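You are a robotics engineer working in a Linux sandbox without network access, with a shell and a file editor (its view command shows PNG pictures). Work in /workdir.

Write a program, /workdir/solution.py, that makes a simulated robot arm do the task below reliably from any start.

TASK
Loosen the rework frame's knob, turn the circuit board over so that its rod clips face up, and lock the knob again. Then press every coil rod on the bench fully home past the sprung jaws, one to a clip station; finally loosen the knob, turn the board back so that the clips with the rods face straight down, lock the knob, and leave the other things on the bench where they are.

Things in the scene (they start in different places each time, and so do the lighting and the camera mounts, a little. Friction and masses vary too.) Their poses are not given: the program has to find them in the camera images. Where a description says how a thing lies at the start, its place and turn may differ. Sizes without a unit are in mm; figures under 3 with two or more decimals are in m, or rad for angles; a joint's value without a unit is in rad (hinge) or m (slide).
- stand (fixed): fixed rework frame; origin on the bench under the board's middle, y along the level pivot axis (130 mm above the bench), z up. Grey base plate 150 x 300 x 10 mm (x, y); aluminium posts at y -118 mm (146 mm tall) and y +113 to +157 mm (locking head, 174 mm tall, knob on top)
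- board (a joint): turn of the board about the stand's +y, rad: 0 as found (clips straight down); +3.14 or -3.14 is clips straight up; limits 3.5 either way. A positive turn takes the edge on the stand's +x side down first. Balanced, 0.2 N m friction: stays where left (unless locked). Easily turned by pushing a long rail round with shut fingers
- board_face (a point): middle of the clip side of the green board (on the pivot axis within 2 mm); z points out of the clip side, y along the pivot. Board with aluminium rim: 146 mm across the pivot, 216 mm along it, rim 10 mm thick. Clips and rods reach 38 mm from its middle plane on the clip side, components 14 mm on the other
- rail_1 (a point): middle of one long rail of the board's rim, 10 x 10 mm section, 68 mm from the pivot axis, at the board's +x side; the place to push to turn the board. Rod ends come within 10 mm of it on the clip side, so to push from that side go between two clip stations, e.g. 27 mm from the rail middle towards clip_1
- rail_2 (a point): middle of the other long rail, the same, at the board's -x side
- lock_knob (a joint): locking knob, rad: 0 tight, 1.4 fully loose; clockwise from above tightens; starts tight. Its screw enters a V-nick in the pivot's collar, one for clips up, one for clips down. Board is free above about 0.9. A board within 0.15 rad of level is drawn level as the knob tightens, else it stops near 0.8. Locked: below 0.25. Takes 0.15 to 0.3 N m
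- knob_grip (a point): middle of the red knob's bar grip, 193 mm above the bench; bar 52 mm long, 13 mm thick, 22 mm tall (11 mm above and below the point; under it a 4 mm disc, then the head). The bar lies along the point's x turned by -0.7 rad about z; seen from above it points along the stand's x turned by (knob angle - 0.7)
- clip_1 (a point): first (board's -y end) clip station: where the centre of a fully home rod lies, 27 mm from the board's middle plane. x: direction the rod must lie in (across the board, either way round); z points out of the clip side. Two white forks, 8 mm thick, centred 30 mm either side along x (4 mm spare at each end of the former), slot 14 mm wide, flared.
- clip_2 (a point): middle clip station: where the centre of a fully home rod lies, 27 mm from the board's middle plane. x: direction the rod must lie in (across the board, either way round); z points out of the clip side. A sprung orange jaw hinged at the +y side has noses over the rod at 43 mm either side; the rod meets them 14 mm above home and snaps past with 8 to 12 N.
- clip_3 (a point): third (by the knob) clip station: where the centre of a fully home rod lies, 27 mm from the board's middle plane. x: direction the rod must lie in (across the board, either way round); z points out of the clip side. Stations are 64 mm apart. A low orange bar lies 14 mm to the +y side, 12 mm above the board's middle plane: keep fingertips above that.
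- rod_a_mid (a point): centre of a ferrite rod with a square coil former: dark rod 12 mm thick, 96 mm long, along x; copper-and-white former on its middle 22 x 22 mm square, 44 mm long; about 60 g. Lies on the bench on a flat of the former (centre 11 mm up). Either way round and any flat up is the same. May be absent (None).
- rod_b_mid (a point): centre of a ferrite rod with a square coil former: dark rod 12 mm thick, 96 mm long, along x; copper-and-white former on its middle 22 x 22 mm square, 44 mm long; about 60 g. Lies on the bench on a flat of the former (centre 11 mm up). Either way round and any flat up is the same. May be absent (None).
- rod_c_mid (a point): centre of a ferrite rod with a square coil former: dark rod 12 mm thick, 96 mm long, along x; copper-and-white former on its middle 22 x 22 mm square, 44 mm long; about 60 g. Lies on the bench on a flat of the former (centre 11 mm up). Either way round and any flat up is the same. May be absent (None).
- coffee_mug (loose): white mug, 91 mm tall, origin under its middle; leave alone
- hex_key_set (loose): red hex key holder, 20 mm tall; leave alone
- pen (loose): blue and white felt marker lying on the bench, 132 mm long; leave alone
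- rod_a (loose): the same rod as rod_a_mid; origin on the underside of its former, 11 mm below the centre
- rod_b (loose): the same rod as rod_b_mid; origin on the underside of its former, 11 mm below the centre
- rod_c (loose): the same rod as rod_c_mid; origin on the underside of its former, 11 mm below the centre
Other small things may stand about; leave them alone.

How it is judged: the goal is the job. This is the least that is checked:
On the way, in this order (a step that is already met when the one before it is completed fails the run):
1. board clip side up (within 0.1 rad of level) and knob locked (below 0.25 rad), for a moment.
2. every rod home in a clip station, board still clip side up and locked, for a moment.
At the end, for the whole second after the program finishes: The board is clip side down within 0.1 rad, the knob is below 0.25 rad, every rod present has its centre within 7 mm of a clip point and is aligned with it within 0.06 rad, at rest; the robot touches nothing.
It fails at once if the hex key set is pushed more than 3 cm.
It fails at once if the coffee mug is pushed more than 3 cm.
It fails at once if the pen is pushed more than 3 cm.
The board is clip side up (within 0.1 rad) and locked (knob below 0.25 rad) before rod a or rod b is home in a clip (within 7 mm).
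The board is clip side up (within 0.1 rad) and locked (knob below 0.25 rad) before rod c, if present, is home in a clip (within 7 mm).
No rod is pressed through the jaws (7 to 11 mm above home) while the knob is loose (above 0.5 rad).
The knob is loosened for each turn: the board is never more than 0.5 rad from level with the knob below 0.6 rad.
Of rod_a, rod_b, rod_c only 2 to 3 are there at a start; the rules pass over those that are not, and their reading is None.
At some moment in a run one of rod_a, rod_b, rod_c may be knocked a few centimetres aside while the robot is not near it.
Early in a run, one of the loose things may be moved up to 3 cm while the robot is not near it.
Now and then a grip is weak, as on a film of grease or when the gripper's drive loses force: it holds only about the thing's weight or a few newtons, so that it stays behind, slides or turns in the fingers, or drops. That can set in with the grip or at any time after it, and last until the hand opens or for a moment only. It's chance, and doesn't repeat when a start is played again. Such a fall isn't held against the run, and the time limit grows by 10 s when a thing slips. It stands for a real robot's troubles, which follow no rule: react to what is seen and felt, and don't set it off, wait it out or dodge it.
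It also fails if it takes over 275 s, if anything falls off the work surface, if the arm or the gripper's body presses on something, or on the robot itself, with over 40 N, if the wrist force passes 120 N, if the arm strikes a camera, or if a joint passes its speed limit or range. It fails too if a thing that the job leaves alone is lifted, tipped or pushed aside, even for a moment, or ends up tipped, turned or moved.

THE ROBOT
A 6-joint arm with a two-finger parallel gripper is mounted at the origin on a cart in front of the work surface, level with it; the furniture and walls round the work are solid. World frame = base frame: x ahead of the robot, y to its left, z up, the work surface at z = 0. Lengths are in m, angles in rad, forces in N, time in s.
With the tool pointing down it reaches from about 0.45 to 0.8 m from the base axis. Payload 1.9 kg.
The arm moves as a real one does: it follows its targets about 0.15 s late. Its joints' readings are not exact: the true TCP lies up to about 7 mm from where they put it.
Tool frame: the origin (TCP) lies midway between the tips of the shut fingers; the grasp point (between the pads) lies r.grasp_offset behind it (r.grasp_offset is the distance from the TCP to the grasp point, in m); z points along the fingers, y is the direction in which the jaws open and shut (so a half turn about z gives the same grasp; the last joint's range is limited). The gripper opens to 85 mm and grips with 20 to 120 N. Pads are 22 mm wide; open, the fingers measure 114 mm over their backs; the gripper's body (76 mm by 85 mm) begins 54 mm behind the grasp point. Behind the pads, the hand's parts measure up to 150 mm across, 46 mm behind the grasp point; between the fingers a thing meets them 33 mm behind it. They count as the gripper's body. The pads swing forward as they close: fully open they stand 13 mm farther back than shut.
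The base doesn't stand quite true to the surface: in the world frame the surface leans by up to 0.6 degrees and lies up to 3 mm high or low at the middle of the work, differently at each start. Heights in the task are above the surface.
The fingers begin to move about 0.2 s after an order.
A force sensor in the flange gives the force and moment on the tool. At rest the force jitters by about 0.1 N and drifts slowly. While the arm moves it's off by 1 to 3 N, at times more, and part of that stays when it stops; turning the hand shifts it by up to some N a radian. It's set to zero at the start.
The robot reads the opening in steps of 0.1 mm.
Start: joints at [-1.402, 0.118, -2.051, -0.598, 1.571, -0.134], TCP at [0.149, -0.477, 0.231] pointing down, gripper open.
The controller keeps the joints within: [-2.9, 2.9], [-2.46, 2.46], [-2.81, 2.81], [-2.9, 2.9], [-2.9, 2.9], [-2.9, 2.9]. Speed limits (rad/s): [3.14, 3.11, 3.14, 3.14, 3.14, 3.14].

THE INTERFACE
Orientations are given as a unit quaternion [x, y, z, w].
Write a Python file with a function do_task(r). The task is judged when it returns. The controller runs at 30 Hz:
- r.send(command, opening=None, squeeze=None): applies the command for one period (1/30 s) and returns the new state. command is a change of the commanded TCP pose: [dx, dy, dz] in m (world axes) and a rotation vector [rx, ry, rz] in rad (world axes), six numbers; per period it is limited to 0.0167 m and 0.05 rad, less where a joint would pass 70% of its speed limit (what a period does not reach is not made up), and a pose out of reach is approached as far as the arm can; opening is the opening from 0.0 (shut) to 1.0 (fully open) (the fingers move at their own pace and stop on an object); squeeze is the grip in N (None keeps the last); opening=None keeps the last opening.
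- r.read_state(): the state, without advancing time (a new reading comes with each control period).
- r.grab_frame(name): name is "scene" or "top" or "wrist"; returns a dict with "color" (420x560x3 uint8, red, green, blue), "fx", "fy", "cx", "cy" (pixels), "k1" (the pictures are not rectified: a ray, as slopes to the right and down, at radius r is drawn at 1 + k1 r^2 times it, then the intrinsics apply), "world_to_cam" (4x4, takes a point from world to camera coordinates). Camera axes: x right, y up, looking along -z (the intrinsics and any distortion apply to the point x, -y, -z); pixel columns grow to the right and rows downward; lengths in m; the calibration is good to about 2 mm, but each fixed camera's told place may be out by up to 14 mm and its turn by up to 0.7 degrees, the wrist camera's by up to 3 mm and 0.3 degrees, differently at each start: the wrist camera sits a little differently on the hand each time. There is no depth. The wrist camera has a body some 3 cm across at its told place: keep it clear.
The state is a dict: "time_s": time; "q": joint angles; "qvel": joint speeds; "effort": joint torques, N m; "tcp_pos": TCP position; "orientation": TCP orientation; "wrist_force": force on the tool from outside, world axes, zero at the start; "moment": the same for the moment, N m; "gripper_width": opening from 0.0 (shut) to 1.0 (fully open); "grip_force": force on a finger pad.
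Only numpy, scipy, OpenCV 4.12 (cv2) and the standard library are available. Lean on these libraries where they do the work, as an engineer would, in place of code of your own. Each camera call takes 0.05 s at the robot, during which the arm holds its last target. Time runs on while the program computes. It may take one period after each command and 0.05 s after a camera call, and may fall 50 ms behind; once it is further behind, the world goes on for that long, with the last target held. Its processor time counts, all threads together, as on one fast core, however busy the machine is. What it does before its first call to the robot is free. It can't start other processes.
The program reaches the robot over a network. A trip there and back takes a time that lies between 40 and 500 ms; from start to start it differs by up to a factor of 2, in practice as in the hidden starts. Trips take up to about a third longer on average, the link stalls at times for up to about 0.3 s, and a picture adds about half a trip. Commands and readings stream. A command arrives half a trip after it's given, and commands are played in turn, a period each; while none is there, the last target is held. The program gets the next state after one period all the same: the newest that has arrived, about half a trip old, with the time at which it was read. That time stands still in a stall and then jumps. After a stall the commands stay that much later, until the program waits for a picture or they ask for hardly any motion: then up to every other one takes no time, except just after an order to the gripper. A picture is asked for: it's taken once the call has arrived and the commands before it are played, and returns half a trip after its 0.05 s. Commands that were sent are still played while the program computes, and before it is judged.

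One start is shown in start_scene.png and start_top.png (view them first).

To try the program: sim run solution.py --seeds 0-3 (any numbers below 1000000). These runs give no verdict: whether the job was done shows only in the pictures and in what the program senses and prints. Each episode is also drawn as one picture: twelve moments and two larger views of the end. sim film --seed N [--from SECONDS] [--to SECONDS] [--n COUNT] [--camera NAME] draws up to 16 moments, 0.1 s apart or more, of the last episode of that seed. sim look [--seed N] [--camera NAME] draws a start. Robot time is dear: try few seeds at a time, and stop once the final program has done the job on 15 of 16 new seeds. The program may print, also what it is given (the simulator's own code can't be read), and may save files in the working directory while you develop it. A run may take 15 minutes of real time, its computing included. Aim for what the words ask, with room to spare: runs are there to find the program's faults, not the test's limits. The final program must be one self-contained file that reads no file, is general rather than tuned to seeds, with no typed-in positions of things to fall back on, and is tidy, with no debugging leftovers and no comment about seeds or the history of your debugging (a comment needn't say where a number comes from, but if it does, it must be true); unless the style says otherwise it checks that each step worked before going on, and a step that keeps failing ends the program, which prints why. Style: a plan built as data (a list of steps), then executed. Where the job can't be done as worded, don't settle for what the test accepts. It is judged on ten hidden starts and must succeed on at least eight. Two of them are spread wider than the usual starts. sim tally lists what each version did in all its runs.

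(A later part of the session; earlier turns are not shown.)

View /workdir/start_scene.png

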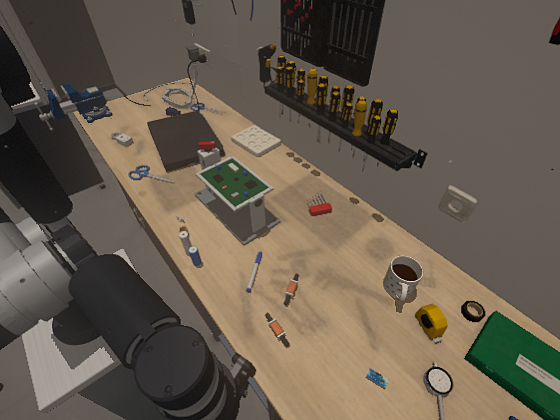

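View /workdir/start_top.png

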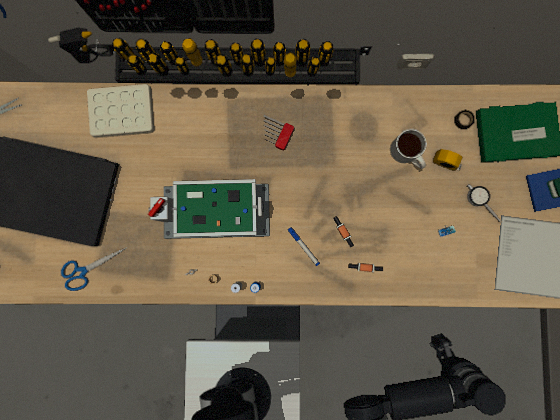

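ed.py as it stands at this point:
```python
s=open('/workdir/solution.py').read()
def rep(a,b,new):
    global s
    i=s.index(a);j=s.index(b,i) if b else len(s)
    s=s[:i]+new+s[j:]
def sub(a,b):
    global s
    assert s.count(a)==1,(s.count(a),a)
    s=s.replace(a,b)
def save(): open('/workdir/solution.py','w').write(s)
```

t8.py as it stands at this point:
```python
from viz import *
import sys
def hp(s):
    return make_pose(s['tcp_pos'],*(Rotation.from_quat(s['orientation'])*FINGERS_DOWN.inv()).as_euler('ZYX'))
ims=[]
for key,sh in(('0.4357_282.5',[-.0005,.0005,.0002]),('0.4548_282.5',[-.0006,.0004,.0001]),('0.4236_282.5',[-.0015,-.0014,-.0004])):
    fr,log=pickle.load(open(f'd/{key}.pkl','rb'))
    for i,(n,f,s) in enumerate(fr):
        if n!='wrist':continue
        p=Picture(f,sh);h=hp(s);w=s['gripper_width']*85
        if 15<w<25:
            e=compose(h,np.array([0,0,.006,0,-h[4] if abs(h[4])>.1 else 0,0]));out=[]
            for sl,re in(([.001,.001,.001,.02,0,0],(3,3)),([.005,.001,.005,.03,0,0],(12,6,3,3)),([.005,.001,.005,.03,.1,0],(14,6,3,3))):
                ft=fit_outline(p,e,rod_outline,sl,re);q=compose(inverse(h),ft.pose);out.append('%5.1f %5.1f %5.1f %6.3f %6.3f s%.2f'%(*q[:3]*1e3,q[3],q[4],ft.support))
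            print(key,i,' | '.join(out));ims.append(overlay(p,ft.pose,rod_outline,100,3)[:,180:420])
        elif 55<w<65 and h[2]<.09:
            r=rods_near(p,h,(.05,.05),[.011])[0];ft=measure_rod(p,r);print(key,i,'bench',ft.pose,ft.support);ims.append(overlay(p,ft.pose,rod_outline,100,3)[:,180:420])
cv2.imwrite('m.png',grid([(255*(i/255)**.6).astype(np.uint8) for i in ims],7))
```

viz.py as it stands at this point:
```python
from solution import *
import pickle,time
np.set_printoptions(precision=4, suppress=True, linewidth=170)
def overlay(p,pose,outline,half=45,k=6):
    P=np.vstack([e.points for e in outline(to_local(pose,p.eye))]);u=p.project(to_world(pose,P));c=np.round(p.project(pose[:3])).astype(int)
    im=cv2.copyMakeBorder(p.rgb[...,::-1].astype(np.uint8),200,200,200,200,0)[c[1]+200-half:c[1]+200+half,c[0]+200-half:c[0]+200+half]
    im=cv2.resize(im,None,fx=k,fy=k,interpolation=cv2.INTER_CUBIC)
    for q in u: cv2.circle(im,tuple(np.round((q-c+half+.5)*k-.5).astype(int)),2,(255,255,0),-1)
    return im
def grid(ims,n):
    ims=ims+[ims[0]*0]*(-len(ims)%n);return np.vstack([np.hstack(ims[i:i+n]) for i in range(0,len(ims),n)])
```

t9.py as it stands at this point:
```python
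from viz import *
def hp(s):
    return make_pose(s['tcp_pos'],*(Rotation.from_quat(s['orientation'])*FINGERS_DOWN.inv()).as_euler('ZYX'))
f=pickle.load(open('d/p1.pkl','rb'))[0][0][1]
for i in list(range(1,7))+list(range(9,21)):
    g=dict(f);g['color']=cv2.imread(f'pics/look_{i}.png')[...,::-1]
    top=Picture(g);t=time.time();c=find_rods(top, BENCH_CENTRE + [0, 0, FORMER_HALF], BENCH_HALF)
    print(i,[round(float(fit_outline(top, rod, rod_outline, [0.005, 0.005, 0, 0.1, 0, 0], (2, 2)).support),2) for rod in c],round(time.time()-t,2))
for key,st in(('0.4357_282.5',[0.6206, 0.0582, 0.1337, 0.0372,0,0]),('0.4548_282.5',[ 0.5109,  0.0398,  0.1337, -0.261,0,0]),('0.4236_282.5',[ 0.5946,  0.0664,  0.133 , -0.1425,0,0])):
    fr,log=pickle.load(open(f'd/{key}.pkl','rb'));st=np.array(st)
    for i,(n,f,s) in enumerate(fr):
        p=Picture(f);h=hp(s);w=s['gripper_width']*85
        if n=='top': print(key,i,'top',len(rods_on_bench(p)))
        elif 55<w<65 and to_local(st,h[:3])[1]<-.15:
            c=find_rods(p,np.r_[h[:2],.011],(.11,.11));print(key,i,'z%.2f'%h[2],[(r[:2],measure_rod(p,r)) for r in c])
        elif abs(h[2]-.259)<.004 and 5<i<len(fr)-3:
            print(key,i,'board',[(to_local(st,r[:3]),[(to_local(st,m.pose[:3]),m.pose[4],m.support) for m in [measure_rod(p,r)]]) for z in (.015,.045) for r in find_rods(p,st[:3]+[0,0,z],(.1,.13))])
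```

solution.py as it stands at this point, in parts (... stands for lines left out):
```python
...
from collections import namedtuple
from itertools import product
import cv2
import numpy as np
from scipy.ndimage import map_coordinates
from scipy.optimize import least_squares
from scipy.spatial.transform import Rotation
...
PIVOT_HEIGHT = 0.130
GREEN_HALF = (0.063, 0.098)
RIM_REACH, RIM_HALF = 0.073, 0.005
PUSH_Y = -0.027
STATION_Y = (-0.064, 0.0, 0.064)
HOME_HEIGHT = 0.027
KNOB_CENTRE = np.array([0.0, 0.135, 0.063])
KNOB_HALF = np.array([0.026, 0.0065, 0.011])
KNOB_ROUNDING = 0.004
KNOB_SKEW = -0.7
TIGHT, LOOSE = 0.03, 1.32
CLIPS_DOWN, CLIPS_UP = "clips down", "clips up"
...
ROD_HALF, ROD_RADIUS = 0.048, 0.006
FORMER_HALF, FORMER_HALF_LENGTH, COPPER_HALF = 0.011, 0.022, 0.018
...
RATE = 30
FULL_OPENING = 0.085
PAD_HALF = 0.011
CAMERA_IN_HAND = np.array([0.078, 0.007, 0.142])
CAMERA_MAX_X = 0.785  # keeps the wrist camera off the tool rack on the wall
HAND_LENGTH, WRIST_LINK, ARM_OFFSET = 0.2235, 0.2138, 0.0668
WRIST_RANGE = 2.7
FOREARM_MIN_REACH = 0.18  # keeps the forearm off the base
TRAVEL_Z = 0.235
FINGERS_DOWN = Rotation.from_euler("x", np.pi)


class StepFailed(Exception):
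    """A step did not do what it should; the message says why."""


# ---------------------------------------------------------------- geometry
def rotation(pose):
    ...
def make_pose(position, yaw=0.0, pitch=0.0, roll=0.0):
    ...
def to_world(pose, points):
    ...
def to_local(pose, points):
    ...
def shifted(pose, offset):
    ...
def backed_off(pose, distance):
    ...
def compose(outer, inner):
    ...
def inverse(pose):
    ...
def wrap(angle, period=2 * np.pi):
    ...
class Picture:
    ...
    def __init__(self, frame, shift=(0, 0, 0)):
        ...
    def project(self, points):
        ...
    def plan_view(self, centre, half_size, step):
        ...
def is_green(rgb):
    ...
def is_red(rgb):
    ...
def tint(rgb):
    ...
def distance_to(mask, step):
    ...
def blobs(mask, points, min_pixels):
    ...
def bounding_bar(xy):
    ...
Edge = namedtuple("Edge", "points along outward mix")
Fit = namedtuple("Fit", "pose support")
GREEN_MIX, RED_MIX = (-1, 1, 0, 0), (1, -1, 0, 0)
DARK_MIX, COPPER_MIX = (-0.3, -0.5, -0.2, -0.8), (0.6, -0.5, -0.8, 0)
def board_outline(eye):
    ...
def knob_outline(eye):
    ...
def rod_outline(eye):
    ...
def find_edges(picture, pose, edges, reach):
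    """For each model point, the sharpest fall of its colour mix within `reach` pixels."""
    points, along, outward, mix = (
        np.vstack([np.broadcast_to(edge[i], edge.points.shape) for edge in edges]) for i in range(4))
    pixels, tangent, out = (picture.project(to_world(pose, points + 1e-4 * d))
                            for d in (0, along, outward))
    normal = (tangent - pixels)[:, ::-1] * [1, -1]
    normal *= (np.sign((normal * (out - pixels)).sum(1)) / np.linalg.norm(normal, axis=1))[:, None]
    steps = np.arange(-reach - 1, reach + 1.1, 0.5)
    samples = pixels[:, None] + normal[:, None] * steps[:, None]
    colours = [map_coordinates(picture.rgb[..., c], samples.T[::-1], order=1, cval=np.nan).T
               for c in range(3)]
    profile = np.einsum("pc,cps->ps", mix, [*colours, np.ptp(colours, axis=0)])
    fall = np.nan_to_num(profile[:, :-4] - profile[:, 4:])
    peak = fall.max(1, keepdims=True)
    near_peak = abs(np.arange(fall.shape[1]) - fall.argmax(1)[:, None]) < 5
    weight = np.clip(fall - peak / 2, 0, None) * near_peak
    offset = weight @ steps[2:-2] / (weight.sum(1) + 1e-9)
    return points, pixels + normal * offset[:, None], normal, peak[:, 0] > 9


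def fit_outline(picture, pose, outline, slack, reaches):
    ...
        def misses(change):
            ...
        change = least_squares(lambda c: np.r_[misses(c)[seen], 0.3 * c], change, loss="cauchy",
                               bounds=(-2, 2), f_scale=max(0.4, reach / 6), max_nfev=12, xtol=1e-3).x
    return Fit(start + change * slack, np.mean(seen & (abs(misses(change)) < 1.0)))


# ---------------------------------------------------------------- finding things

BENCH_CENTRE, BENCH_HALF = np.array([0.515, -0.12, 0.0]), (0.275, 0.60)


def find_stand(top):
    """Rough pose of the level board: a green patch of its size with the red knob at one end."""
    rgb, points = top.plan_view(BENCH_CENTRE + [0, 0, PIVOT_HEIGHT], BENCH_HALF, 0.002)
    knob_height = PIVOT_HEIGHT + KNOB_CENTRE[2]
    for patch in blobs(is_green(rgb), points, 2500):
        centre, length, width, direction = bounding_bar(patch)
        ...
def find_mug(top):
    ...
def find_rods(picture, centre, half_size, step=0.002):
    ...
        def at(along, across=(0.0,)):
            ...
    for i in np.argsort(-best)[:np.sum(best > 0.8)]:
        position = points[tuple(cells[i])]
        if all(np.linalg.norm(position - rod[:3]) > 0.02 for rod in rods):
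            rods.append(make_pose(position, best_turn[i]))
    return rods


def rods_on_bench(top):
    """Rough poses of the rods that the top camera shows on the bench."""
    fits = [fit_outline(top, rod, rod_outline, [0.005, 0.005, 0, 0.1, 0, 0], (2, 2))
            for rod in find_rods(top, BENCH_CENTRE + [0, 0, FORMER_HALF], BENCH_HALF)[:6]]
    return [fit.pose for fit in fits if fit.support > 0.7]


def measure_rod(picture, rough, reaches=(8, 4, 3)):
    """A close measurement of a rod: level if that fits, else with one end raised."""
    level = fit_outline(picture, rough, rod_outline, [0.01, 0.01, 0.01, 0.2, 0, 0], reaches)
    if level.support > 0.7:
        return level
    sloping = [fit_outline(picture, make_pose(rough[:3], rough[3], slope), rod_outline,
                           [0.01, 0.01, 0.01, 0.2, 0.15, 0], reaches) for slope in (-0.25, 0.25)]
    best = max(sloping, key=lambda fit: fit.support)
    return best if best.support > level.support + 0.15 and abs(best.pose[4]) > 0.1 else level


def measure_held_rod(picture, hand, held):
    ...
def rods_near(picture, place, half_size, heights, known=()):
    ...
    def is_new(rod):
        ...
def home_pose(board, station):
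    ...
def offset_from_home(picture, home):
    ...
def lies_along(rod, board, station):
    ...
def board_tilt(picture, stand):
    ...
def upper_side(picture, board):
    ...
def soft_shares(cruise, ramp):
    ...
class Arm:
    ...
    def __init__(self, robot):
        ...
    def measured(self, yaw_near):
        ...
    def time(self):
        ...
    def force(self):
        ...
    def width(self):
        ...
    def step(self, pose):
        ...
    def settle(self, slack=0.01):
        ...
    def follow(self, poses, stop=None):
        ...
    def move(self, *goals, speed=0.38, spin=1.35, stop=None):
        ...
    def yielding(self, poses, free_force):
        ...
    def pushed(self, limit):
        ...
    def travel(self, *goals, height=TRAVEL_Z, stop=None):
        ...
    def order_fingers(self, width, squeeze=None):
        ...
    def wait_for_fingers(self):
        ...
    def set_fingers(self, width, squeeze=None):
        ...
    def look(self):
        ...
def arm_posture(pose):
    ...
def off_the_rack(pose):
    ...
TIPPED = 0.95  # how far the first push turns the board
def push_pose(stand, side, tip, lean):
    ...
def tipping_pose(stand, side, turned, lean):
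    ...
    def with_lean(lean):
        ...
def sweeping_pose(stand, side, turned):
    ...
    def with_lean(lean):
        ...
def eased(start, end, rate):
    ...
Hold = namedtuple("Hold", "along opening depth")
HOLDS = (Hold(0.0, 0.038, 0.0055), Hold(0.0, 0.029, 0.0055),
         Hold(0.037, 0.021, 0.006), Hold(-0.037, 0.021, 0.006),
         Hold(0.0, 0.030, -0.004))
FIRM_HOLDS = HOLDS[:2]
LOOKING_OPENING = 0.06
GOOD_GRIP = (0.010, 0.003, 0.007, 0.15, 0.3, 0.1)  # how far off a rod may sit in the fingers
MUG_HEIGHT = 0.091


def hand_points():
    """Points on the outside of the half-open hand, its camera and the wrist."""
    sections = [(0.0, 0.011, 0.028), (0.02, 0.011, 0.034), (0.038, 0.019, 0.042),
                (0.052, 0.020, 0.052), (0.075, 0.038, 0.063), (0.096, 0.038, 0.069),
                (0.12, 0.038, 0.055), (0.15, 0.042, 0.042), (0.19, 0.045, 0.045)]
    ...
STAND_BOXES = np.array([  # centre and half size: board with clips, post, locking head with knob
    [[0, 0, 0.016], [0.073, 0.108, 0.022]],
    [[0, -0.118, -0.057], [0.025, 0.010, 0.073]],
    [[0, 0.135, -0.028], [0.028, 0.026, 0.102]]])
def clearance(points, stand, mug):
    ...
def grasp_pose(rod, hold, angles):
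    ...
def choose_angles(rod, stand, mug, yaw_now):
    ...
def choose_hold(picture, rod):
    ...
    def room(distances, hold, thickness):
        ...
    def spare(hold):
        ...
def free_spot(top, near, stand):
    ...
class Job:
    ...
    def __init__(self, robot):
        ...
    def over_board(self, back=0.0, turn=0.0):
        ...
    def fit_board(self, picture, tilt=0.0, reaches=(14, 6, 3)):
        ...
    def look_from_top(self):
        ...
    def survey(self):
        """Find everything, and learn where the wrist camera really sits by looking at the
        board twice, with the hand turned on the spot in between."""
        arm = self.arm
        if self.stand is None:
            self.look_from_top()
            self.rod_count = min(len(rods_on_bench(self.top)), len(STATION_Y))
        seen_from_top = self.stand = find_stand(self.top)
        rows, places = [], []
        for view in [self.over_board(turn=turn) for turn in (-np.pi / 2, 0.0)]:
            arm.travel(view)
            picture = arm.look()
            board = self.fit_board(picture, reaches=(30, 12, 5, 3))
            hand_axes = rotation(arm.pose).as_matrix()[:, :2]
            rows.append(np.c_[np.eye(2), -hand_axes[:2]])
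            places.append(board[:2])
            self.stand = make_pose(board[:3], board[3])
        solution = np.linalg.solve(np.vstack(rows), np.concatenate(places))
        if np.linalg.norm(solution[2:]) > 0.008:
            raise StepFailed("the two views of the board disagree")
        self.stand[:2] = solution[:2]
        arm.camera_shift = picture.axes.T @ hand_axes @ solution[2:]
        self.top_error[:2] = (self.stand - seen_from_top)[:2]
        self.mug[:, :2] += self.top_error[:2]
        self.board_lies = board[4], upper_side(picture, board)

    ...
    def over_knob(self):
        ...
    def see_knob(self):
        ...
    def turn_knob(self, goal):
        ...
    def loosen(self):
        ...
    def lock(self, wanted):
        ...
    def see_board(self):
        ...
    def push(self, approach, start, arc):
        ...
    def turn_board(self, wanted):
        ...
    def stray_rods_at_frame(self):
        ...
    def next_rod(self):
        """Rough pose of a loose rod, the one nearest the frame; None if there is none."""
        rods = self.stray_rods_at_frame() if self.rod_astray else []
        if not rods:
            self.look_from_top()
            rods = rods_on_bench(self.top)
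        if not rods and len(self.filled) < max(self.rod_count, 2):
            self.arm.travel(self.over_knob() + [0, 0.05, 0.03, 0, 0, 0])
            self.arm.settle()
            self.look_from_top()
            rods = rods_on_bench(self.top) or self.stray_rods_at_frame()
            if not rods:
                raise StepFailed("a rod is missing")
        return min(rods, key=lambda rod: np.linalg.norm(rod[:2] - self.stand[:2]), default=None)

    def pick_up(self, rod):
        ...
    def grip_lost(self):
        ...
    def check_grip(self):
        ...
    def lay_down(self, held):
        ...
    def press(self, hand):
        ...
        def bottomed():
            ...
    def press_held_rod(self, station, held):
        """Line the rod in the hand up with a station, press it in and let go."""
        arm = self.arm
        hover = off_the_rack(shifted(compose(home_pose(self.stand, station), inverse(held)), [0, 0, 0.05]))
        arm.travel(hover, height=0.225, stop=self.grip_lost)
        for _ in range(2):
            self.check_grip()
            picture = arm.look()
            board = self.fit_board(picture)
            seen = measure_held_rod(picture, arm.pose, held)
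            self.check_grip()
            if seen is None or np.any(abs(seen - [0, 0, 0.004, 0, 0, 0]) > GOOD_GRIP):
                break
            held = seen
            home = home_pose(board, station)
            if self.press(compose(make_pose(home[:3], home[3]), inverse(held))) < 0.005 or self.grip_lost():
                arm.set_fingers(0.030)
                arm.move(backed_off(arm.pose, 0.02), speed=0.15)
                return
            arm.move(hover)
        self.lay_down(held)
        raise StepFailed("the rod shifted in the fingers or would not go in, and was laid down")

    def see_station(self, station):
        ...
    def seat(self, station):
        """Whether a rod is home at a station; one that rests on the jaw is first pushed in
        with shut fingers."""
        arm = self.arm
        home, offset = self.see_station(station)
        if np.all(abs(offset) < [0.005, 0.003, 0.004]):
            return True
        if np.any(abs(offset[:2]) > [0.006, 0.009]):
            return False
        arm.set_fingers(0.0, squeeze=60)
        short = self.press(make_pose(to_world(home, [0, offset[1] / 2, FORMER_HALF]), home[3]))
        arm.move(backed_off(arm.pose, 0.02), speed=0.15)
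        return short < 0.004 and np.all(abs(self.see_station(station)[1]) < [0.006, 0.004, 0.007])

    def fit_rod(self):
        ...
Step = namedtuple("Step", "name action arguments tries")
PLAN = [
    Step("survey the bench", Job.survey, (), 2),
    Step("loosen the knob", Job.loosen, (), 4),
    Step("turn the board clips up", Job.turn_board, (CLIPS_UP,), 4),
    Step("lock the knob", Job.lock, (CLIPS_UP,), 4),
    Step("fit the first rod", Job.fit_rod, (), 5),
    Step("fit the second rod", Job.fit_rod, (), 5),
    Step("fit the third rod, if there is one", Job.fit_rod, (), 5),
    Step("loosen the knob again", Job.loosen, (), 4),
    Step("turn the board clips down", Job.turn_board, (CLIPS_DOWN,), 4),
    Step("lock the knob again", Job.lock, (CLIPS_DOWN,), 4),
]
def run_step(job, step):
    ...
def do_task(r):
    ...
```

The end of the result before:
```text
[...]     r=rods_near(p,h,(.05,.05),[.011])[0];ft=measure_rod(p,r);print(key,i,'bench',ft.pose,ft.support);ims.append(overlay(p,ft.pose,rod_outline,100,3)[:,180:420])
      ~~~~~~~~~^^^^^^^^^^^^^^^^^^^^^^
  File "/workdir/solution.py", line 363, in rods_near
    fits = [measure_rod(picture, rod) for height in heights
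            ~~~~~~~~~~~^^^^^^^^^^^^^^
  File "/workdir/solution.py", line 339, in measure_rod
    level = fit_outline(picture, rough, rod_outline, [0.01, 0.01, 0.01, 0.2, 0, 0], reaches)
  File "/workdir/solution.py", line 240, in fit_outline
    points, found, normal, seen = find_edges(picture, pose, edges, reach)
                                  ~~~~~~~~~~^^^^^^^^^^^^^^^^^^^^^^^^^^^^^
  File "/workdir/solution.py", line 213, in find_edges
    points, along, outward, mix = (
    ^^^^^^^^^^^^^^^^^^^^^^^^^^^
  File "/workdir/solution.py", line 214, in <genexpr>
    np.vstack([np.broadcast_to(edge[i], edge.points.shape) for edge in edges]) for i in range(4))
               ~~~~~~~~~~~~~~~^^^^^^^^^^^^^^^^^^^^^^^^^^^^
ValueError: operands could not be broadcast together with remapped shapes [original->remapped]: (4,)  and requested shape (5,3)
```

```bash
cd /workdir; python3 - <<'E'
from ed import *
sub('''np.vstack([np.broadcast_to(edge[i], edge.points.shape) for edge in edges]) for i in range(4))''','''np.vstack([edge[i] * np.ones((len(edge.points), 1)) for edge in edges]) for i in range(4))''')
save()
E
python3 t9.py | sed 's/array//g;s/np.float64//g' | cut -c1-330; python3 t8.py
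cat > t10.py <<'E'
from viz import *
def hp(s):
    return make_pose(s['tcp_pos'],*(Rotation.from_quat(s['orientation'])*FINGERS_DOWN.inv()).as_euler('ZYX'))
for key,st,sh in(('0.4357_282.5',[0.6206, 0.0582, 0.1337, 0.0372,0,0],[-.0005,.0005,.0002]),('0.4548_282.5',[ 0.5109,  0.0398,  0.1337, -0.261,0,0],[-.0006,.0004,.0001]),('0.4236_282.5',[ 0.5946,  0.0664,  0.133 , -0.1425,0,0],[-.0015,-.0014,-.0004])):
    fr,log=pickle.load(open(f'd/{key}.pkl','rb'));st=np.array(st)
    for i,(n,f,s) in enumerate(fr):
        p=Picture(f,sh);h=hp(s);w=s['gripper_width']*85;l=to_local(st,h[:3])
        if n=='wrist' and 55<w<65 and abs(l[2]-.072)<.004:
            b=fit_outline(p,st,board_outline,[0.02, 0.02, 0.02, 0.1, 0.1, 0.02],(14,6,3));home=home_pose(b.pose,int(round(l[1]/.064))+1)
            print(key,i,round(b.support,2),[(to_local(home,f.pose[:3]),round(float(f.support),2)) for f in [fit_outline(p, backed_off(home, height), rod_outline,[0.003, 0.003, 0.005, 0.02, 0, 0], (7, 4, 3)) for height in (0.0, 0.014)]])
E
python3 t10.py
```

```text
1 [0.98, 0.94, 0.9, 0.42, 0.69, 0.42, 0.29] 0.66
2 [0.9, 0.92, 0.56, 0.54] 0.46
3 [1.0, 1.0, 1.0, 0.19] 0.32
4 [1.0, 1.0, 0.25, 0.35] 0.32
5 [1.0, 0.98, 1.0, 0.38, 0.42] 0.49
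6 [1.0, 1.0, 1.0] 0.44
9 [1.0, 1.0, 1.0, 0.38, 0.27] 0.46
10 [1.0, 1.0, 1.0, 0.35, 0.38] 0.77
11 [1.0, 1.0, 1.0, 0.33, 0.5] 0.5
12 [1.0, 1.0, 0.25] 0.37
13 [1.0, 1.0, 1.0, 0.46, 0.29, 0.35, 0.46] 0.61
14 [1.0, 1.0, 1.0, 0.4, 0.4] 0.48
15 [1.0, 1.0, 1.0, 0.38] 0.42
16 [1.0, 1.0, 0.9, 0.29] 0.64
17 [0.9, 1.0, 0.94] 0.46
18 [0.98, 1.0, 1.0, 0.25, 0.38] 0.88
19 [0.94, 1.0, 1.0] 0.43
20 [1.0, 1.0, 0.29] 0.59
0.4357_282.5 0 top 3
0.4357_282.5 8 top 3
0.4357_282.5 9 z0.24 [(([ 0.5505, -0.1613]), Fit(pose=([ 0.5472, -0.1651,  0.015 ,  1.3003,  0.    ,  0.    ]), support=(1.0)))]
0.4357_282.5 10 z0.07 [(([ 0.5497, -0.1589]), Fit(pose=([ 0.5465, -0.1641,  0.0126,  1.2985,  0.    ,  0.    ]), support=(0.9583333333333334)))]
0.4357_282.5 13 top 2
0.4357_282.5 14 z0.24 [(([ 0.4062, -0.1475]), Fit(pose=([ 0.406 , -0.1453,  0.0127,  0.8085,  0.    ,  0.    ]), support=(1.0)))]
0.4357_282.5 15 z0.07 [(([ 0.4023, -0.1472]), Fit(pose=([ 0.406 , -0.1446,  0.011 ,  0.8062,  0.    ,  0.    ]), support=(0.9791666666666666)))]
0.4357_282.5 16 z0.23 [(([ 0.5196, -0.1971]), Fit(pose=([ 0.521 , -0.1972,  0.0155,  0.8094,  0.    ,  0.    ]), support=(0.9375)))]
0.4357_282.5 17 z0.07 [(([ 0.5215, -0.1991]), Fit(pose=([ 0.5206, -0.197 ,  0.0119,  0.8061,  0.    ,  0.    ]), support=(0.875)))]
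0.4357_282.5 20 top 1
0.4357_282.5 21 z0.24 [(([ 0.5263, -0.3067]), Fit(pose=([ 0.5267, -0.3078,  0.0132,  2.7593,  0.    ,  0.    ]), support=(0.9166666666666666)))]
0.4357_282.5 22 z0.07 [(([ 0.5253, -0.3064]), Fit(pose=([ 0.5262, -0.3069,  0.011 ,  2.7565,  0.    ,  0.    ]), support=(1.0)))]
0.4548_282.5 0 top 2
0.4548_282.5 8 top 2
0.4548_282.5 13 top 1
0.4548_282.5 14 z0.24 [(([ 0.365 , -0.2155]), Fit(pose=([ 0.3657, -0.2155,  0.0157,  2.0994,  0.    ,  0.    ]), support=(0.8958333333333334)))]
0.4548_282.5 15 z0.07 [(([ 0.3648, -0.2106]), Fit(pose=([ 0.3658, -0.215 ,  0.0162,  2.101 ,  0.    ,  0.    ]), support=(0.9166666666666666)))]
0.4548_282.5 18 top 0
0.4236_282.5 0 top 3
0.4236_282.5 8 top 3
0.4236_282.5 9 z0.24 [(([ 0.5453, -0.1568]), Fit(pose=([ 0.5425, -0.156 ,  0.0131,  2.2505,  0.    ,  0.    ]), support=(1.0))), (([ 0.5213, -0.2308]), Fit(pose=([ 0.5234, -0.2328,  0.0239,  0.0201,  0.    ,  0.    ]), support=(0.7916666666666666)))]
0.4236_282.5 10 z0.07 [(([ 0.5417, -0.1506]), Fit(pose=([ 0.5418, -0.155 ,  0.0112,  2.2473,  0.    ,  0.    ]), support=(0.8541666666666666))), (([ 0.5177, -0.2306]), Fit(pose=([ 0.521 , -0.233 ,  0.0106,  0.0204,  0.    ,  0.    ]), support=(0.8333333333333334)))]
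0.4236_282.5 13 top 2
0.4236_282.5 14 z0.24 [(([ 0.5234, -0.2325]), Fit(pose=([ 0.5239, -0.2338,  0.0126,  0.0133,  0.    ,  0.    ]), support=(0.8333333333333334)))]
0.4236_282.5 15 z0.09 [(([ 0.5223, -0.231 ]), Fit(pose=([ 0.5232, -0.2329,  0.0104,  0.0189,  0.    ,  0.    ]), support=(0.8333333333333334)))]
0.4236_282.5 18 top 1
0.4236_282.5 19 z0.24 [(([ 0.5682, -0.4451]), Fit(pose=([ 0.5678, -0.4454,  0.0114,  1.5335,  0.    ,  0.    ]), support=(0.8541666666666666))), (([ 0.6702, -0.3611]), Fit(pose=([ 0.6611, -0.3692,  0.0261,  0.8577,  0.    ,  0.    ]), support=(0.2916666666666667)))]
0.4236_282.5 20 z0.07 [(([ 0.5684, -0.4391]), Fit(pose=([ 0.5677, -0.444 ,  0.0087,  1.5316,  0.    ,  0.    ]), support=(0.7708333333333334)))]
0.4236_282.5 22 board [(([ 0.0028, -0.0057,  0.015 ]), [(([ 0.0016, -0.0024,  0.0291]), (0.0), (0.7083333333333334))]), (([0.007 , 0.0636, 0.015 ]), [(([0.0067, 0.0606, 0.0292]), (0.0), (0.7291666666666666))]), (([ 0.0025, -0.0037,  0.045 ]), [(([ 0.0016, -0.0024,  0.0292]), (0.0), (0.7083333333333334))]), (([0.0062, 0.0554, 0.0
0.4236_282.5 24 board [(([ 0.0028, -0.0057,  0.015 ]), [(([ 0.0016, -0.0023,  0.0292]), (0.0), (0.7083333333333334))]), (([0.0093, 0.0619, 0.015 ]), [(([0.0067, 0.0607, 0.029 ]), (0.0), (0.7708333333333334))]), (([ 0.0025, -0.0037,  0.045 ]), [(([ 0.0016, -0.0023,  0.0292]), (0.0), (0.7083333333333334))]), (([0.0062, 0.0554, 0.0
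0.4236_282.5 25 z0.24 [(([ 0.548 , -0.1846]), Fit(pose=([ 0.551 , -0.1848,  0.0142,  3.037 ,  0.    ,  0.    ]), support=(1.0)))]
0.4236_282.5 26 z0.07 [(([ 0.5464, -0.182 ]), Fit(pose=([ 0.5499, -0.1838,  0.0108,  3.0385,  0.    ,  0.    ]), support=(0.8333333333333334)))]
0.4357_282.5 10 bench [ 0.5468 -0.1647  0.0126  1.2985  0.      0.    ] 0.9583333333333334
0.4357_282.5 11  -1.0  -0.2   4.6  0.003 -0.000 s0.88 |  -1.0  -0.2   4.6  0.002 -0.000 s0.85 |  -1.2  -0.2   4.4  0.002  0.013 s0.94
0.4357_282.5 15 bench [ 0.406  -0.1438  0.011   0.8062  0.      0.    ] 0.9791666666666666
0.4357_282.5 17 bench [ 0.5206 -0.1963  0.0119  0.8061  0.      0.    ] 0.875
0.4357_282.5 18  -0.2  -0.5   4.6 -0.000 -0.000 s0.98 |  -0.2  -0.5   4.6 -0.000 -0.000 s0.98 |  -0.3  -0.5   4.3 -0.000  0.005 s0.98
0.4357_282.5 22 bench [ 0.5268 -0.3066  0.011   2.7565  0.      0.    ] 1.0
0.4357_282.5 23  -0.3  -0.6   5.5 -0.000 -0.000 s0.94 |  -0.3  -0.6   5.5 -0.000 -0.000 s0.94 |  -0.3  -0.6   5.6 -0.000 -0.002 s0.94
0.4548_282.5 10 bench [ 0.6285 -0.1187  0.0145  0.1073  0.      0.    ] 1.0
0.4548_282.5 11  -0.7  -0.2   4.2  0.000  0.000 s0.88 |  -0.7  -0.2   4.1  0.000  0.000 s0.88 |  -0.8  -0.2   4.1 -0.000  0.003 s0.88
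0.4548_282.5 15 bench [ 0.3665 -0.2151  0.0163  2.101   0.      0.    ] 0.9166666666666666
0.4548_282.5 16  -0.7  -0.3   4.0  0.005 -0.000 s0.83 |  -0.8  -0.4   4.0  0.005 -0.000 s0.83 |  -0.7  -0.3   4.0  0.006 -0.003 s0.83
0.4236_282.5 10 bench [ 0.542  -0.153   0.0113  2.2473  0.      0.    ] 0.8541666666666666
0.4236_282.5 11  -0.4  -0.0   5.0 -0.002  0.000 s0.81 |  -0.4  -0.0   5.0 -0.002  0.000 s0.81 |  -0.3   0.0   5.2 -0.001 -0.008 s0.83
0.4236_282.5 16  -0.7   0.0   4.7 -0.002 -0.000 s0.81 |  -0.7   0.0   4.7 -0.002 -0.000 s0.81 |   2.1   0.3   8.6  0.002 -0.055 s0.73
0.4236_282.5 20 bench [ 0.5691 -0.4428  0.0095  1.5316  0.      0.    ] 0.7708333333333334
0.4236_282.5 21   0.0  -1.5   3.9  0.041 -0.239 s0.50 |   5.5  -0.7  10.5  0.058 -0.239 s0.46 |   7.4  -0.3  12.7  0.063 -0.329 s0.50
0.4236_282.5 26 bench [ 0.5486 -0.1822  0.0108  3.0386  0.      0.    ] 0.8333333333333334
0.4236_282.5 27   1.6   0.2   4.0 -0.001 -0.000 s0.69 |   0.3  -0.1  -0.3 -0.002 -0.000 s0.88 |   0.3  -0.1  -0.4 -0.002  0.001 s0.88
0.4357_282.5 12 0.85 [(array([ 0.002 ,  0.0003, -0.0011]), 0.81), (array([ 0.004 , -0.0006,  0.0106]), 0.46)]
0.4357_282.5 19 0.87 [(array([ 0.0039,  0.0005, -0.0009]), 0.81), (array([-0.0061, -0.0008,  0.0074]), 0.27)]
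0.4357_282.5 24 0.7 [(array([ 0.003 ,  0.0006, -0.0009]), 0.79), (array([ 0.0051, -0.0025,  0.0123]), 0.38)]
0.4548_282.5 12 0.85 [(array([ 0.0035, -0.0009,  0.001 ]), 0.69), (array([ 0.0064, -0.0009,  0.0144]), 0.35)]
0.4548_282.5 17 0.84 [(array([ 0.003 ,  0.0003, -0.0002]), 0.73), (array([0.0059, 0.0011, 0.0127]), 0.38)]
0.4236_282.5 12 0.85 [(array([ 0.0023,  0.001 , -0.0006]), 0.71), (array([0.0041, 0.0018, 0.0114]), 0.42)]
0.4236_282.5 17 0.85 [(array([-0.0009, -0.0006, -0.0003]), 0.71), (array([-0.0003, -0.0003,  0.004 ]), 0.62)]
0.4236_282.5 28 0.82 [(array([0.0035, 0.0006, 0.0001]), 0.69), (array([0.0041, 0.    , 0.004 ]), 0.52)]
```

```bash
cd /workdir; python3 - <<'E'
from ed import *
rep("def rods_on_bench","def measure_rod",'''def rods_on_bench(top, mug):
    """Rough poses of the rods that the top camera shows on the bench."""
    mug_pixels = top.project(np.c_[mug[:1, :2], [MUG_HEIGHT / 2] * len(mug[:1])])
    fits = [fit_outline(top, rod, rod_outline, [0.005, 0.005, 0, 0.1, 0, 0], (2, 2))
            for rod in find_rods(top, BENCH_CENTRE + [0, 0, FORMER_HALF], BENCH_HALF)[:6]
            if np.all(np.linalg.norm(top.project(rod[:3]) - mug_pixels, axis=1) > 20)]
    return [fit.pose for fit in fits if fit.support > 0.7]


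''')
import ed
ed.s=ed.s.replace("rods_on_bench(self.top)","rods_on_bench(self.top, self.mug)")
sub("MUG_HEIGHT = 0.091\n","")
sub("BENCH_HALF = np.array([0.515, -0.12, 0.0]), (0.275, 0.60)\n","BENCH_HALF = np.array([0.515, -0.12, 0.0]), (0.275, 0.60)\nMUG_HEIGHT = 0.091\n")
sub("if np.all(abs(offset) < [0.005, 0.003, 0.004]):","if np.all(abs(offset) < [0.0055, 0.003, 0.004]):")
sub('''            home = home_pose(board, station)
            if self.press(compose(make_pose(home[:3], home[3]), inverse(held))) < 0.005 or self.grip_lost():''','''            home = home_pose(board, station)
            aim = make_pose(to_world(home, [-PRESS_GIVE, 0, 0]), home[3])
            if self.press(compose(aim, inverse(held))) < 0.005 or self.grip_lost():''')
sub("TRAVEL_Z = 0.235\n","TRAVEL_Z = 0.235\nPRESS_GIVE = 0.001  # allowance for the hand giving outwards as it presses\n")
save()
E
cat > injA.py <<'E'
# drop first rod from the hover; leave second on the jaw
_n={'press':0}
_p=Job.press
def _press(self,hand):
    if not self.grip_lost():
        _n['press']+=1
        if _n['press']==1:
            print('INJECT drop at hover'); self.arm.set_fingers(0.035); self.arm.settle(); self.arm.set_fingers(0.0)
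        if _n['press']==2:
            print('INJECT rest on jaw'); self.arm.move(shifted(hand,[0,0,.025])); self.arm.move(shifted(hand,[0,0,.015]),speed=.02); self.arm.settle(); return 0.0
    return _p(self,hand)
Job.press=_press
PLAN=PLAN[:6]
E
cat > injB.py <<'E'
# drop rods across the board
_n={'c':0}
_q=Job.press_held_rod
def _ph(self,station,held):
    _n['c']+=1
    if _n['c'] in (1,3):
        at=make_pose(to_world(self.stand,[0.01,-0.03,0.085] if _n['c']==1 else [0.0,-0.175,0.09]),self.stand[3]+0.5)
        print('INJECT drop'); self.arm.travel(at); self.arm.set_fingers(0.035); self.arm.settle(); self.arm.set_fingers(0.0)
    return _q(self,station,held)
Job.press_held_rod=_ph
PLAN=PLAN[:6]
E
cat solution.py wrap.py > dev.py; cat dev.py injA.py > devA.py; cat dev.py injB.py > devB.py
(sim run devA.py --seeds 12 > a.log 2>&1 &  sim run devB.py --seeds 2 > b.log 2>&1 & sim run dev.py --seeds 8,1 > c.log 2>&1; wait); cat a.log b.log c.log
```

```text
seed 12: ran (64.43 s, 0.67 s of it while the program computed)
  peaks (forces smoothed over 0.04 s; joint_speed as a share of its limit): {'wrist_N': 33.09, 'joint_speed': 0.49}
  printed:
          0.0 rods_on_bench [array([ 0.4765, -0.0653]), array([ 0.66  , -0.2592]), array([ 0.3918, -0.3072])]
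      5.6 s  survey the bench: done
          7.0 see_knob 0.07
          12.2 see_knob 1.324
     12.2 s  loosen the knob: done
          23.7 see_board (-0.056, 'clips up', array([ 0.6025,  0.1661,  0.1356, -0.206 ]), array([-0.0002, -0.0003, -0.0001]))
     23.7 s  turn the board clips up: done
          25.2 see_knob 1.316
          30.4 see_knob 0.034
     30.4 s  lock the knob: done
          30.4 rods_on_bench [array([ 0.4767, -0.0798]), array([ 0.7334, -0.2587]), array([ 0.392 , -0.3217])]
          34.5 choose_hold Hold(along=0.0, opening=0.038, depth=0.0055)
          37.1 pick_up ((array([ 0.0001, -0.    ,  0.006 , -0.    , -0.0004, -0.    ]), True), array([ 0.4767, -0.0798,  0.011 ,  2.1825,  0.    ,  0.    ]), 0.0205)
          39.9 measure_held_rod [-0.0001 -0.0006  0.0054 -0.0024 -0.0004  0.    ]
    INJECT drop at hover
          43.2 press (np.float64(0.0132), array([-0.0027,  0.0645,  0.0223]), np.float64(0.0004280254270370154))
          44.8 offset_from_home [ 0.0045 -0.0007  0.0012]
     44.8 s  fit the first rod: done
          44.8 rods_on_bench [array([ 0.7334, -0.2587]), array([ 0.392 , -0.3217])]
          49.4 choose_hold Hold(along=0.0, opening=0.038, depth=0.0055)
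          52.1 pick_up ((array([ 0.0004, -0.    ,  0.0043,  0.    ,  0.2496,  0.    ]), True), array([ 0.7334, -0.2587,  0.011 ,  2.4102,  0.    ,  0.    ]), 0.0203)
          55.1 measure_held_rod [ 0.0006 -0.0004  0.0042 -0.0032  0.2496 -0.    ]
    INJECT rest on jaw
          58.2 offset_from_home [-0.0011 -0.0024  0.0092]
          61.8 press (np.float64(-0.0021), array([ 0.001, -0.001,  0.038]), np.float64(0.0))
          63.0 offset_from_home [ 0.0013  0.     -0.0005]
     63.0 s  fit the second rod: done
    Finished with 2 rods fitted.
    force peaks [(42, 34)]
    KEY 0.4141_282.5 wall 266 frames 19 in 28
seed 12 drawn, picture: /workdir/pics/film_8_12.png
1 run
seed 2: ran (120.49 s, 1.25 s of it while the program computed)
  peaks (forces smoothed over 0.04 s; joint_speed as a share of its limit): {'wrist_N': 36.51, 'joint_speed': 0.64}
  printed:
          0.0 rods_on_bench [array([ 0.4386, -0.2258]), array([ 0.6276, -0.1355])]
      5.5 s  survey the bench: done
          7.0 see_knob 0.121
          12.4 see_knob 1.329
     12.4 s  loosen the knob: done
          24.2 see_board (-0.027, 'clips up', array([ 0.5773,  0.0895,  0.134 , -0.2593]), array([-0.0015,  0.0026,  0.0008]))
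     24.2 s  turn the board clips up: done
          25.8 see_knob 1.327
          31.2 see_knob 0.037
     31.2 s  lock the knob: done
          31.2 rods_on_bench [array([ 0.4291, -0.2361]), array([ 0.6179, -0.1456])]
          35.5 choose_hold Hold(along=0.0, opening=0.038, depth=0.0055)
          38.2 pick_up ((array([-0.0003, -0.    ,  0.0059, -0.    ,  0.0003,  0.    ]), True), array([ 0.6179, -0.1456,  0.011 ,  0.6256,  0.    ,  0.    ]), 0.0205)
    INJECT drop
     41.9 s  fit the first rod: try 1 failed: the rod is not in the fingers
          43.3 see_board (-0.029, 'clips up', array([ 0.5773,  0.0895,  0.134 , -0.2593]), array([-0.0015,  0.0026,  0.0008]))
          49.2 pick_up ((array([-0.0003,  0.    , -0.0003,  0.    ,  0.2146,  0.    ]), True), array([0.5643, 0.0408, 0.1577, 0.2163, 0.214 , 0.    ]), 0.0221)
          51.0 measure_held_rod [-0.0008  0.0021 -0.0022  0.0191  0.2846  0.    ]
          53.9 press (np.float64(0.0009), array([-0.002 ,  0.0008,  0.0292]), np.float64(-0.2845850084209276))
          55.9 offset_from_home [-0.0008  0.     -0.0006]
     55.9 s  fit the first rod: done
          55.9 rods_on_bench [array([ 0.3986, -0.2035])]
          60.3 choose_hold Hold(along=0.0, opening=0.038, depth=0.0055)
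          63.0 pick_up ((array([-0.0009,  0.    ,  0.0058, -0.    ,  0.0001,  0.    ]), True), array([ 0.3986, -0.2035,  0.011 ,  1.2675,  0.    ,  0.    ]), 0.0205)
    INJECT drop
     66.8 s  fit the second rod: try 1 failed: the rod is not in the fingers
          68.4 see_board (-0.016, 'clips up', array([ 0.5773,  0.0895,  0.134 , -0.2593]), array([-0.0015,  0.0026,  0.0008]))
          71.9 choose_hold Hold(along=0.0, opening=0.038, depth=0.0055)
          74.5 pick_up ((array([ 0.    , -0.    ,  0.0061,  0.    , -0.0002, -0.    ]), True), array([ 0.5481, -0.1985,  0.015 ,  0.4761,  0.    ,  0.    ]), 0.0206)
          77.0 measure_held_rod [ 0.0001  0.0002  0.0063 -0.0023 -0.0002  0.    ]
          80.3 press (np.float64(-0.0019), array([-0.0012, -0.0641,  0.0204]), np.float64(0.00015718136593068088))
          82.0 offset_from_home [0.0051 0.0007 0.0072]
          86.0 press (np.float64(-0.0004), array([-0.0002, -0.0636,  0.0376]), np.float64(0.0))
          87.2 offset_from_home [ 0.0059 -0.0001  0.0155]
     87.2 s  fit the second rod: try 2 failed: the rod is not home in its clip
          88.6 see_board (0.019, 'clips up', array([ 0.5773,  0.0895,  0.134 , -0.2593]), array([-0.0015,  0.0026,  0.0008]))
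          90.0 offset_from_home [ 0.0061 -0.0001  0.016 ]
          95.3 pick_up ((array([-0.0002,  0.    ,  0.0055,  0.    ,  0.0009,  0.    ]), True), array([0.5625, 0.0263, 0.1683, 2.8298, 0.    , 0.    ]), 0.0196)
          96.7 measure_held_rod [-0.0034  0.0006 -0.0037 -0.0022  0.0009 -0.    ]
          101.8 lay_down [ 0.512  -0.152   0.015  -0.2592  0.      0.    ]
    101.8 s  fit the second rod: try 3 failed: the rod shifted in the fingers or would not go in, and was laid down
          101.8 rods_on_bench []
          104.7 rods_on_bench [array([ 0.5098, -0.1531])]
          108.8 choose_hold Hold(along=0.0, opening=0.038, depth=0.0055)
          111.4 pick_up ((array([-0.0001,  0.    ,  0.0059,  0.    ,  0.    ,  0.    ]), True), array([ 0.5098, -0.1531,  0.011 ,  2.8977,  0.    ,  0.    ]), 0.0205)
          113.8 measure_held_rod [-0.0001  0.0003  0.0057 -0.0011  0.      0.    ]
          117.2 press (np.float64(-0.0018), array([-0.    , -0.0643,  0.0209]), np.float64(-3.575818863499336e-05))
          119.0 offset_from_home [ 0.0037 -0.0006  0.0013]
    119.0 s  fit the second rod: done
    Finished with 2 rods fitted.
    force peaks [(8, 36), (84, 25), (86, 25), (100, 28), (116, 24)]
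    KEY 0.4333_282.5 wall 562 frames 34 in 57
seed 2 drawn, picture: /workdir/pics/film_7_2.png
1 run
seed 8: ran (102.82 s, 1.43 s of it while the program computed)
  peaks (forces smoothed over 0.04 s; joint_speed as a share of its limit): {'wrist_N': 42.4, 'joint_speed': 0.68}
  printed:
          0.0 rods_on_bench [array([ 0.5725, -0.1557]), array([ 0.3649, -0.3098]), array([ 0.5201, -0.2654])]
      5.6 s  survey the bench: done
          7.1 see_knob 0.176
          12.4 see_knob 1.326
     12.4 s  loosen the knob: done
          24.2 see_board (0.017, 'clips up', array([0.4743, 0.1401, 0.1333, 0.1587]), array([-0.    ,  0.0014,  0.0005]))
     24.2 s  turn the board clips up: done
          25.6 see_knob 1.318
          31.0 see_knob 0.033
     31.0 s  lock the knob: done
          31.0 rods_on_bench [array([ 0.5744, -0.1542]), array([ 0.3743, -0.234 ]), array([ 0.522 , -0.2639])]
          35.2 choose_hold Hold(along=0.0, opening=0.038, depth=0.0055)
          37.7 pick_up ((array([ 0.0001,  0.    ,  0.006 ,  0.    , -0.0005,  0.    ]), True), array([ 0.5744, -0.1542,  0.011 ,  0.4317,  0.    ,  0.    ]), 0.0203)
          40.6 measure_held_rod [-0.0006  0.0002  0.0039 -0.0035 -0.0005  0.    ]
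          44.0 press (np.float64(-0.0066), array([-0.0005,  0.0647,  0.0227]), np.float64(0.00047382130782702703))
          45.7 offset_from_home [-0.0006  0.0009 -0.0003]
     45.7 s  fit the first rod: done
          45.7 rods_on_bench [array([ 0.522 , -0.2639]), array([ 0.3742, -0.234 ])]
          50.4 choose_hold Hold(along=0.0, opening=0.038, depth=0.0055)
          53.0 pick_up ((array([ 0.0001,  0.    ,  0.0055,  0.    , -0.0006,  0.    ]), True), array([ 0.3742, -0.234 ,  0.011 ,  1.6224,  0.    ,  0.    ]), 0.0203)
          56.1 measure_held_rod [-0.0006  0.0001  0.0036 -0.003   0.0198 -0.    ]
          59.0 press (np.float64(-0.0016), array([0.    , 0.0005, 0.0236]), np.float64(-0.019769364246473797))
          60.7 offset_from_home [ 0.0026  0.0007 -0.0002]
     60.7 s  fit the second rod: done
          60.7 rods_on_bench [array([ 0.522 , -0.2639])]
          65.3 choose_hold Hold(along=0.0, opening=0.038, depth=0.0055)
          67.9 pick_up ((array([-0.    ,  0.    ,  0.0057,  0.    , -0.0001,  0.    ]), True), array([ 0.522 , -0.2639,  0.011 ,  0.5661,  0.    ,  0.    ]), 0.0217)
          70.7 measure_held_rod [-0.0004  0.0002  0.0042 -0.0017 -0.0001  0.    ]
          73.9 press (np.float64(-0.0061), array([-0.0004, -0.0639,  0.0225]), np.float64(6.759458019378606e-05))
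          75.6 offset_from_home [-0.0006  0.     -0.0007]
     75.6 s  fit the third rod, if there is one: done
          77.5 see_knob 0.034
          82.8 see_knob 1.324
     82.8 s  loosen the knob again: done
          94.8 see_board (-0.045, 'clips down', array([0.4743, 0.1401, 0.1333, 0.1587]), array([-0.    ,  0.0014,  0.0005]))
     94.8 s  turn the board clips down: done
          96.2 see_knob 1.317
          101.4 see_knob 0.036
    101.4 s  lock the knob again: done
    Finished with 3 rods fitted.
    force peaks [(8, 41), (78, 36)]
    KEY 0.4271_282.5 wall 555 frames 28 in 51
seed 1: ran (39.03 s, 0.22 s of it while the program computed)
  peaks (forces smoothed over 0.04 s; joint_speed as a share of its limit): {'wrist_N': 15.57, 'joint_speed': 0.5}
  printed:
          0.0 rods_on_bench [array([ 0.6436, -0.1394]), array([ 0.5631, -0.3683]), array([ 0.5256, -0.1749]), array([ 0.6543, -0.5283])]
      5.5 s  survey the bench: done
          7.1 see_knob 0.06
          12.3 see_knob 1.322
     12.3 s  loosen the knob: done
          24.2 see_board (0.2, 'clips up', array([0.6371, 0.0671, 0.1333, 0.2583]), array([0.0015, 0.0018, 0.0006]))
     24.2 s  turn the board clips up: try 1 failed: the board lies clips up, 0.20 rad from level
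          28.5 see_board (-0.439, 'clips up', array([0.6371, 0.0671, 0.1333, 0.2583]), array([0.0015, 0.0018, 0.0006]))
     28.5 s  turn the board clips up: try 2 failed: the board lies clips up, -0.44 rad from level
          33.5 see_board (0.2, 'clips up', array([0.6371, 0.0671, 0.1333, 0.2583]), array([0.0015, 0.0018, 0.0006]))
     33.5 s  turn the board clips up: try 3 failed: the board lies clips up, 0.20 rad from level
          37.6 see_board (-0.435, 'clips up', array([0.6371, 0.0671, 0.1333, 0.2583]), array([0.0015, 0.0018, 0.0006]))
     37.6 s  turn the board clips up: try 4 failed: the board lies clips up, -0.43 rad from level
    Stopped: could not turn the board clips up in 4 tries.
    force peaks []
    KEY 0.4545_282.5 wall 132 frames 9 in 14
seed 1 drawn, picture: /workdir/pics/film_10_1.png
seed 8 drawn, picture: /workdir/pics/film_10_8.png
2 run
```

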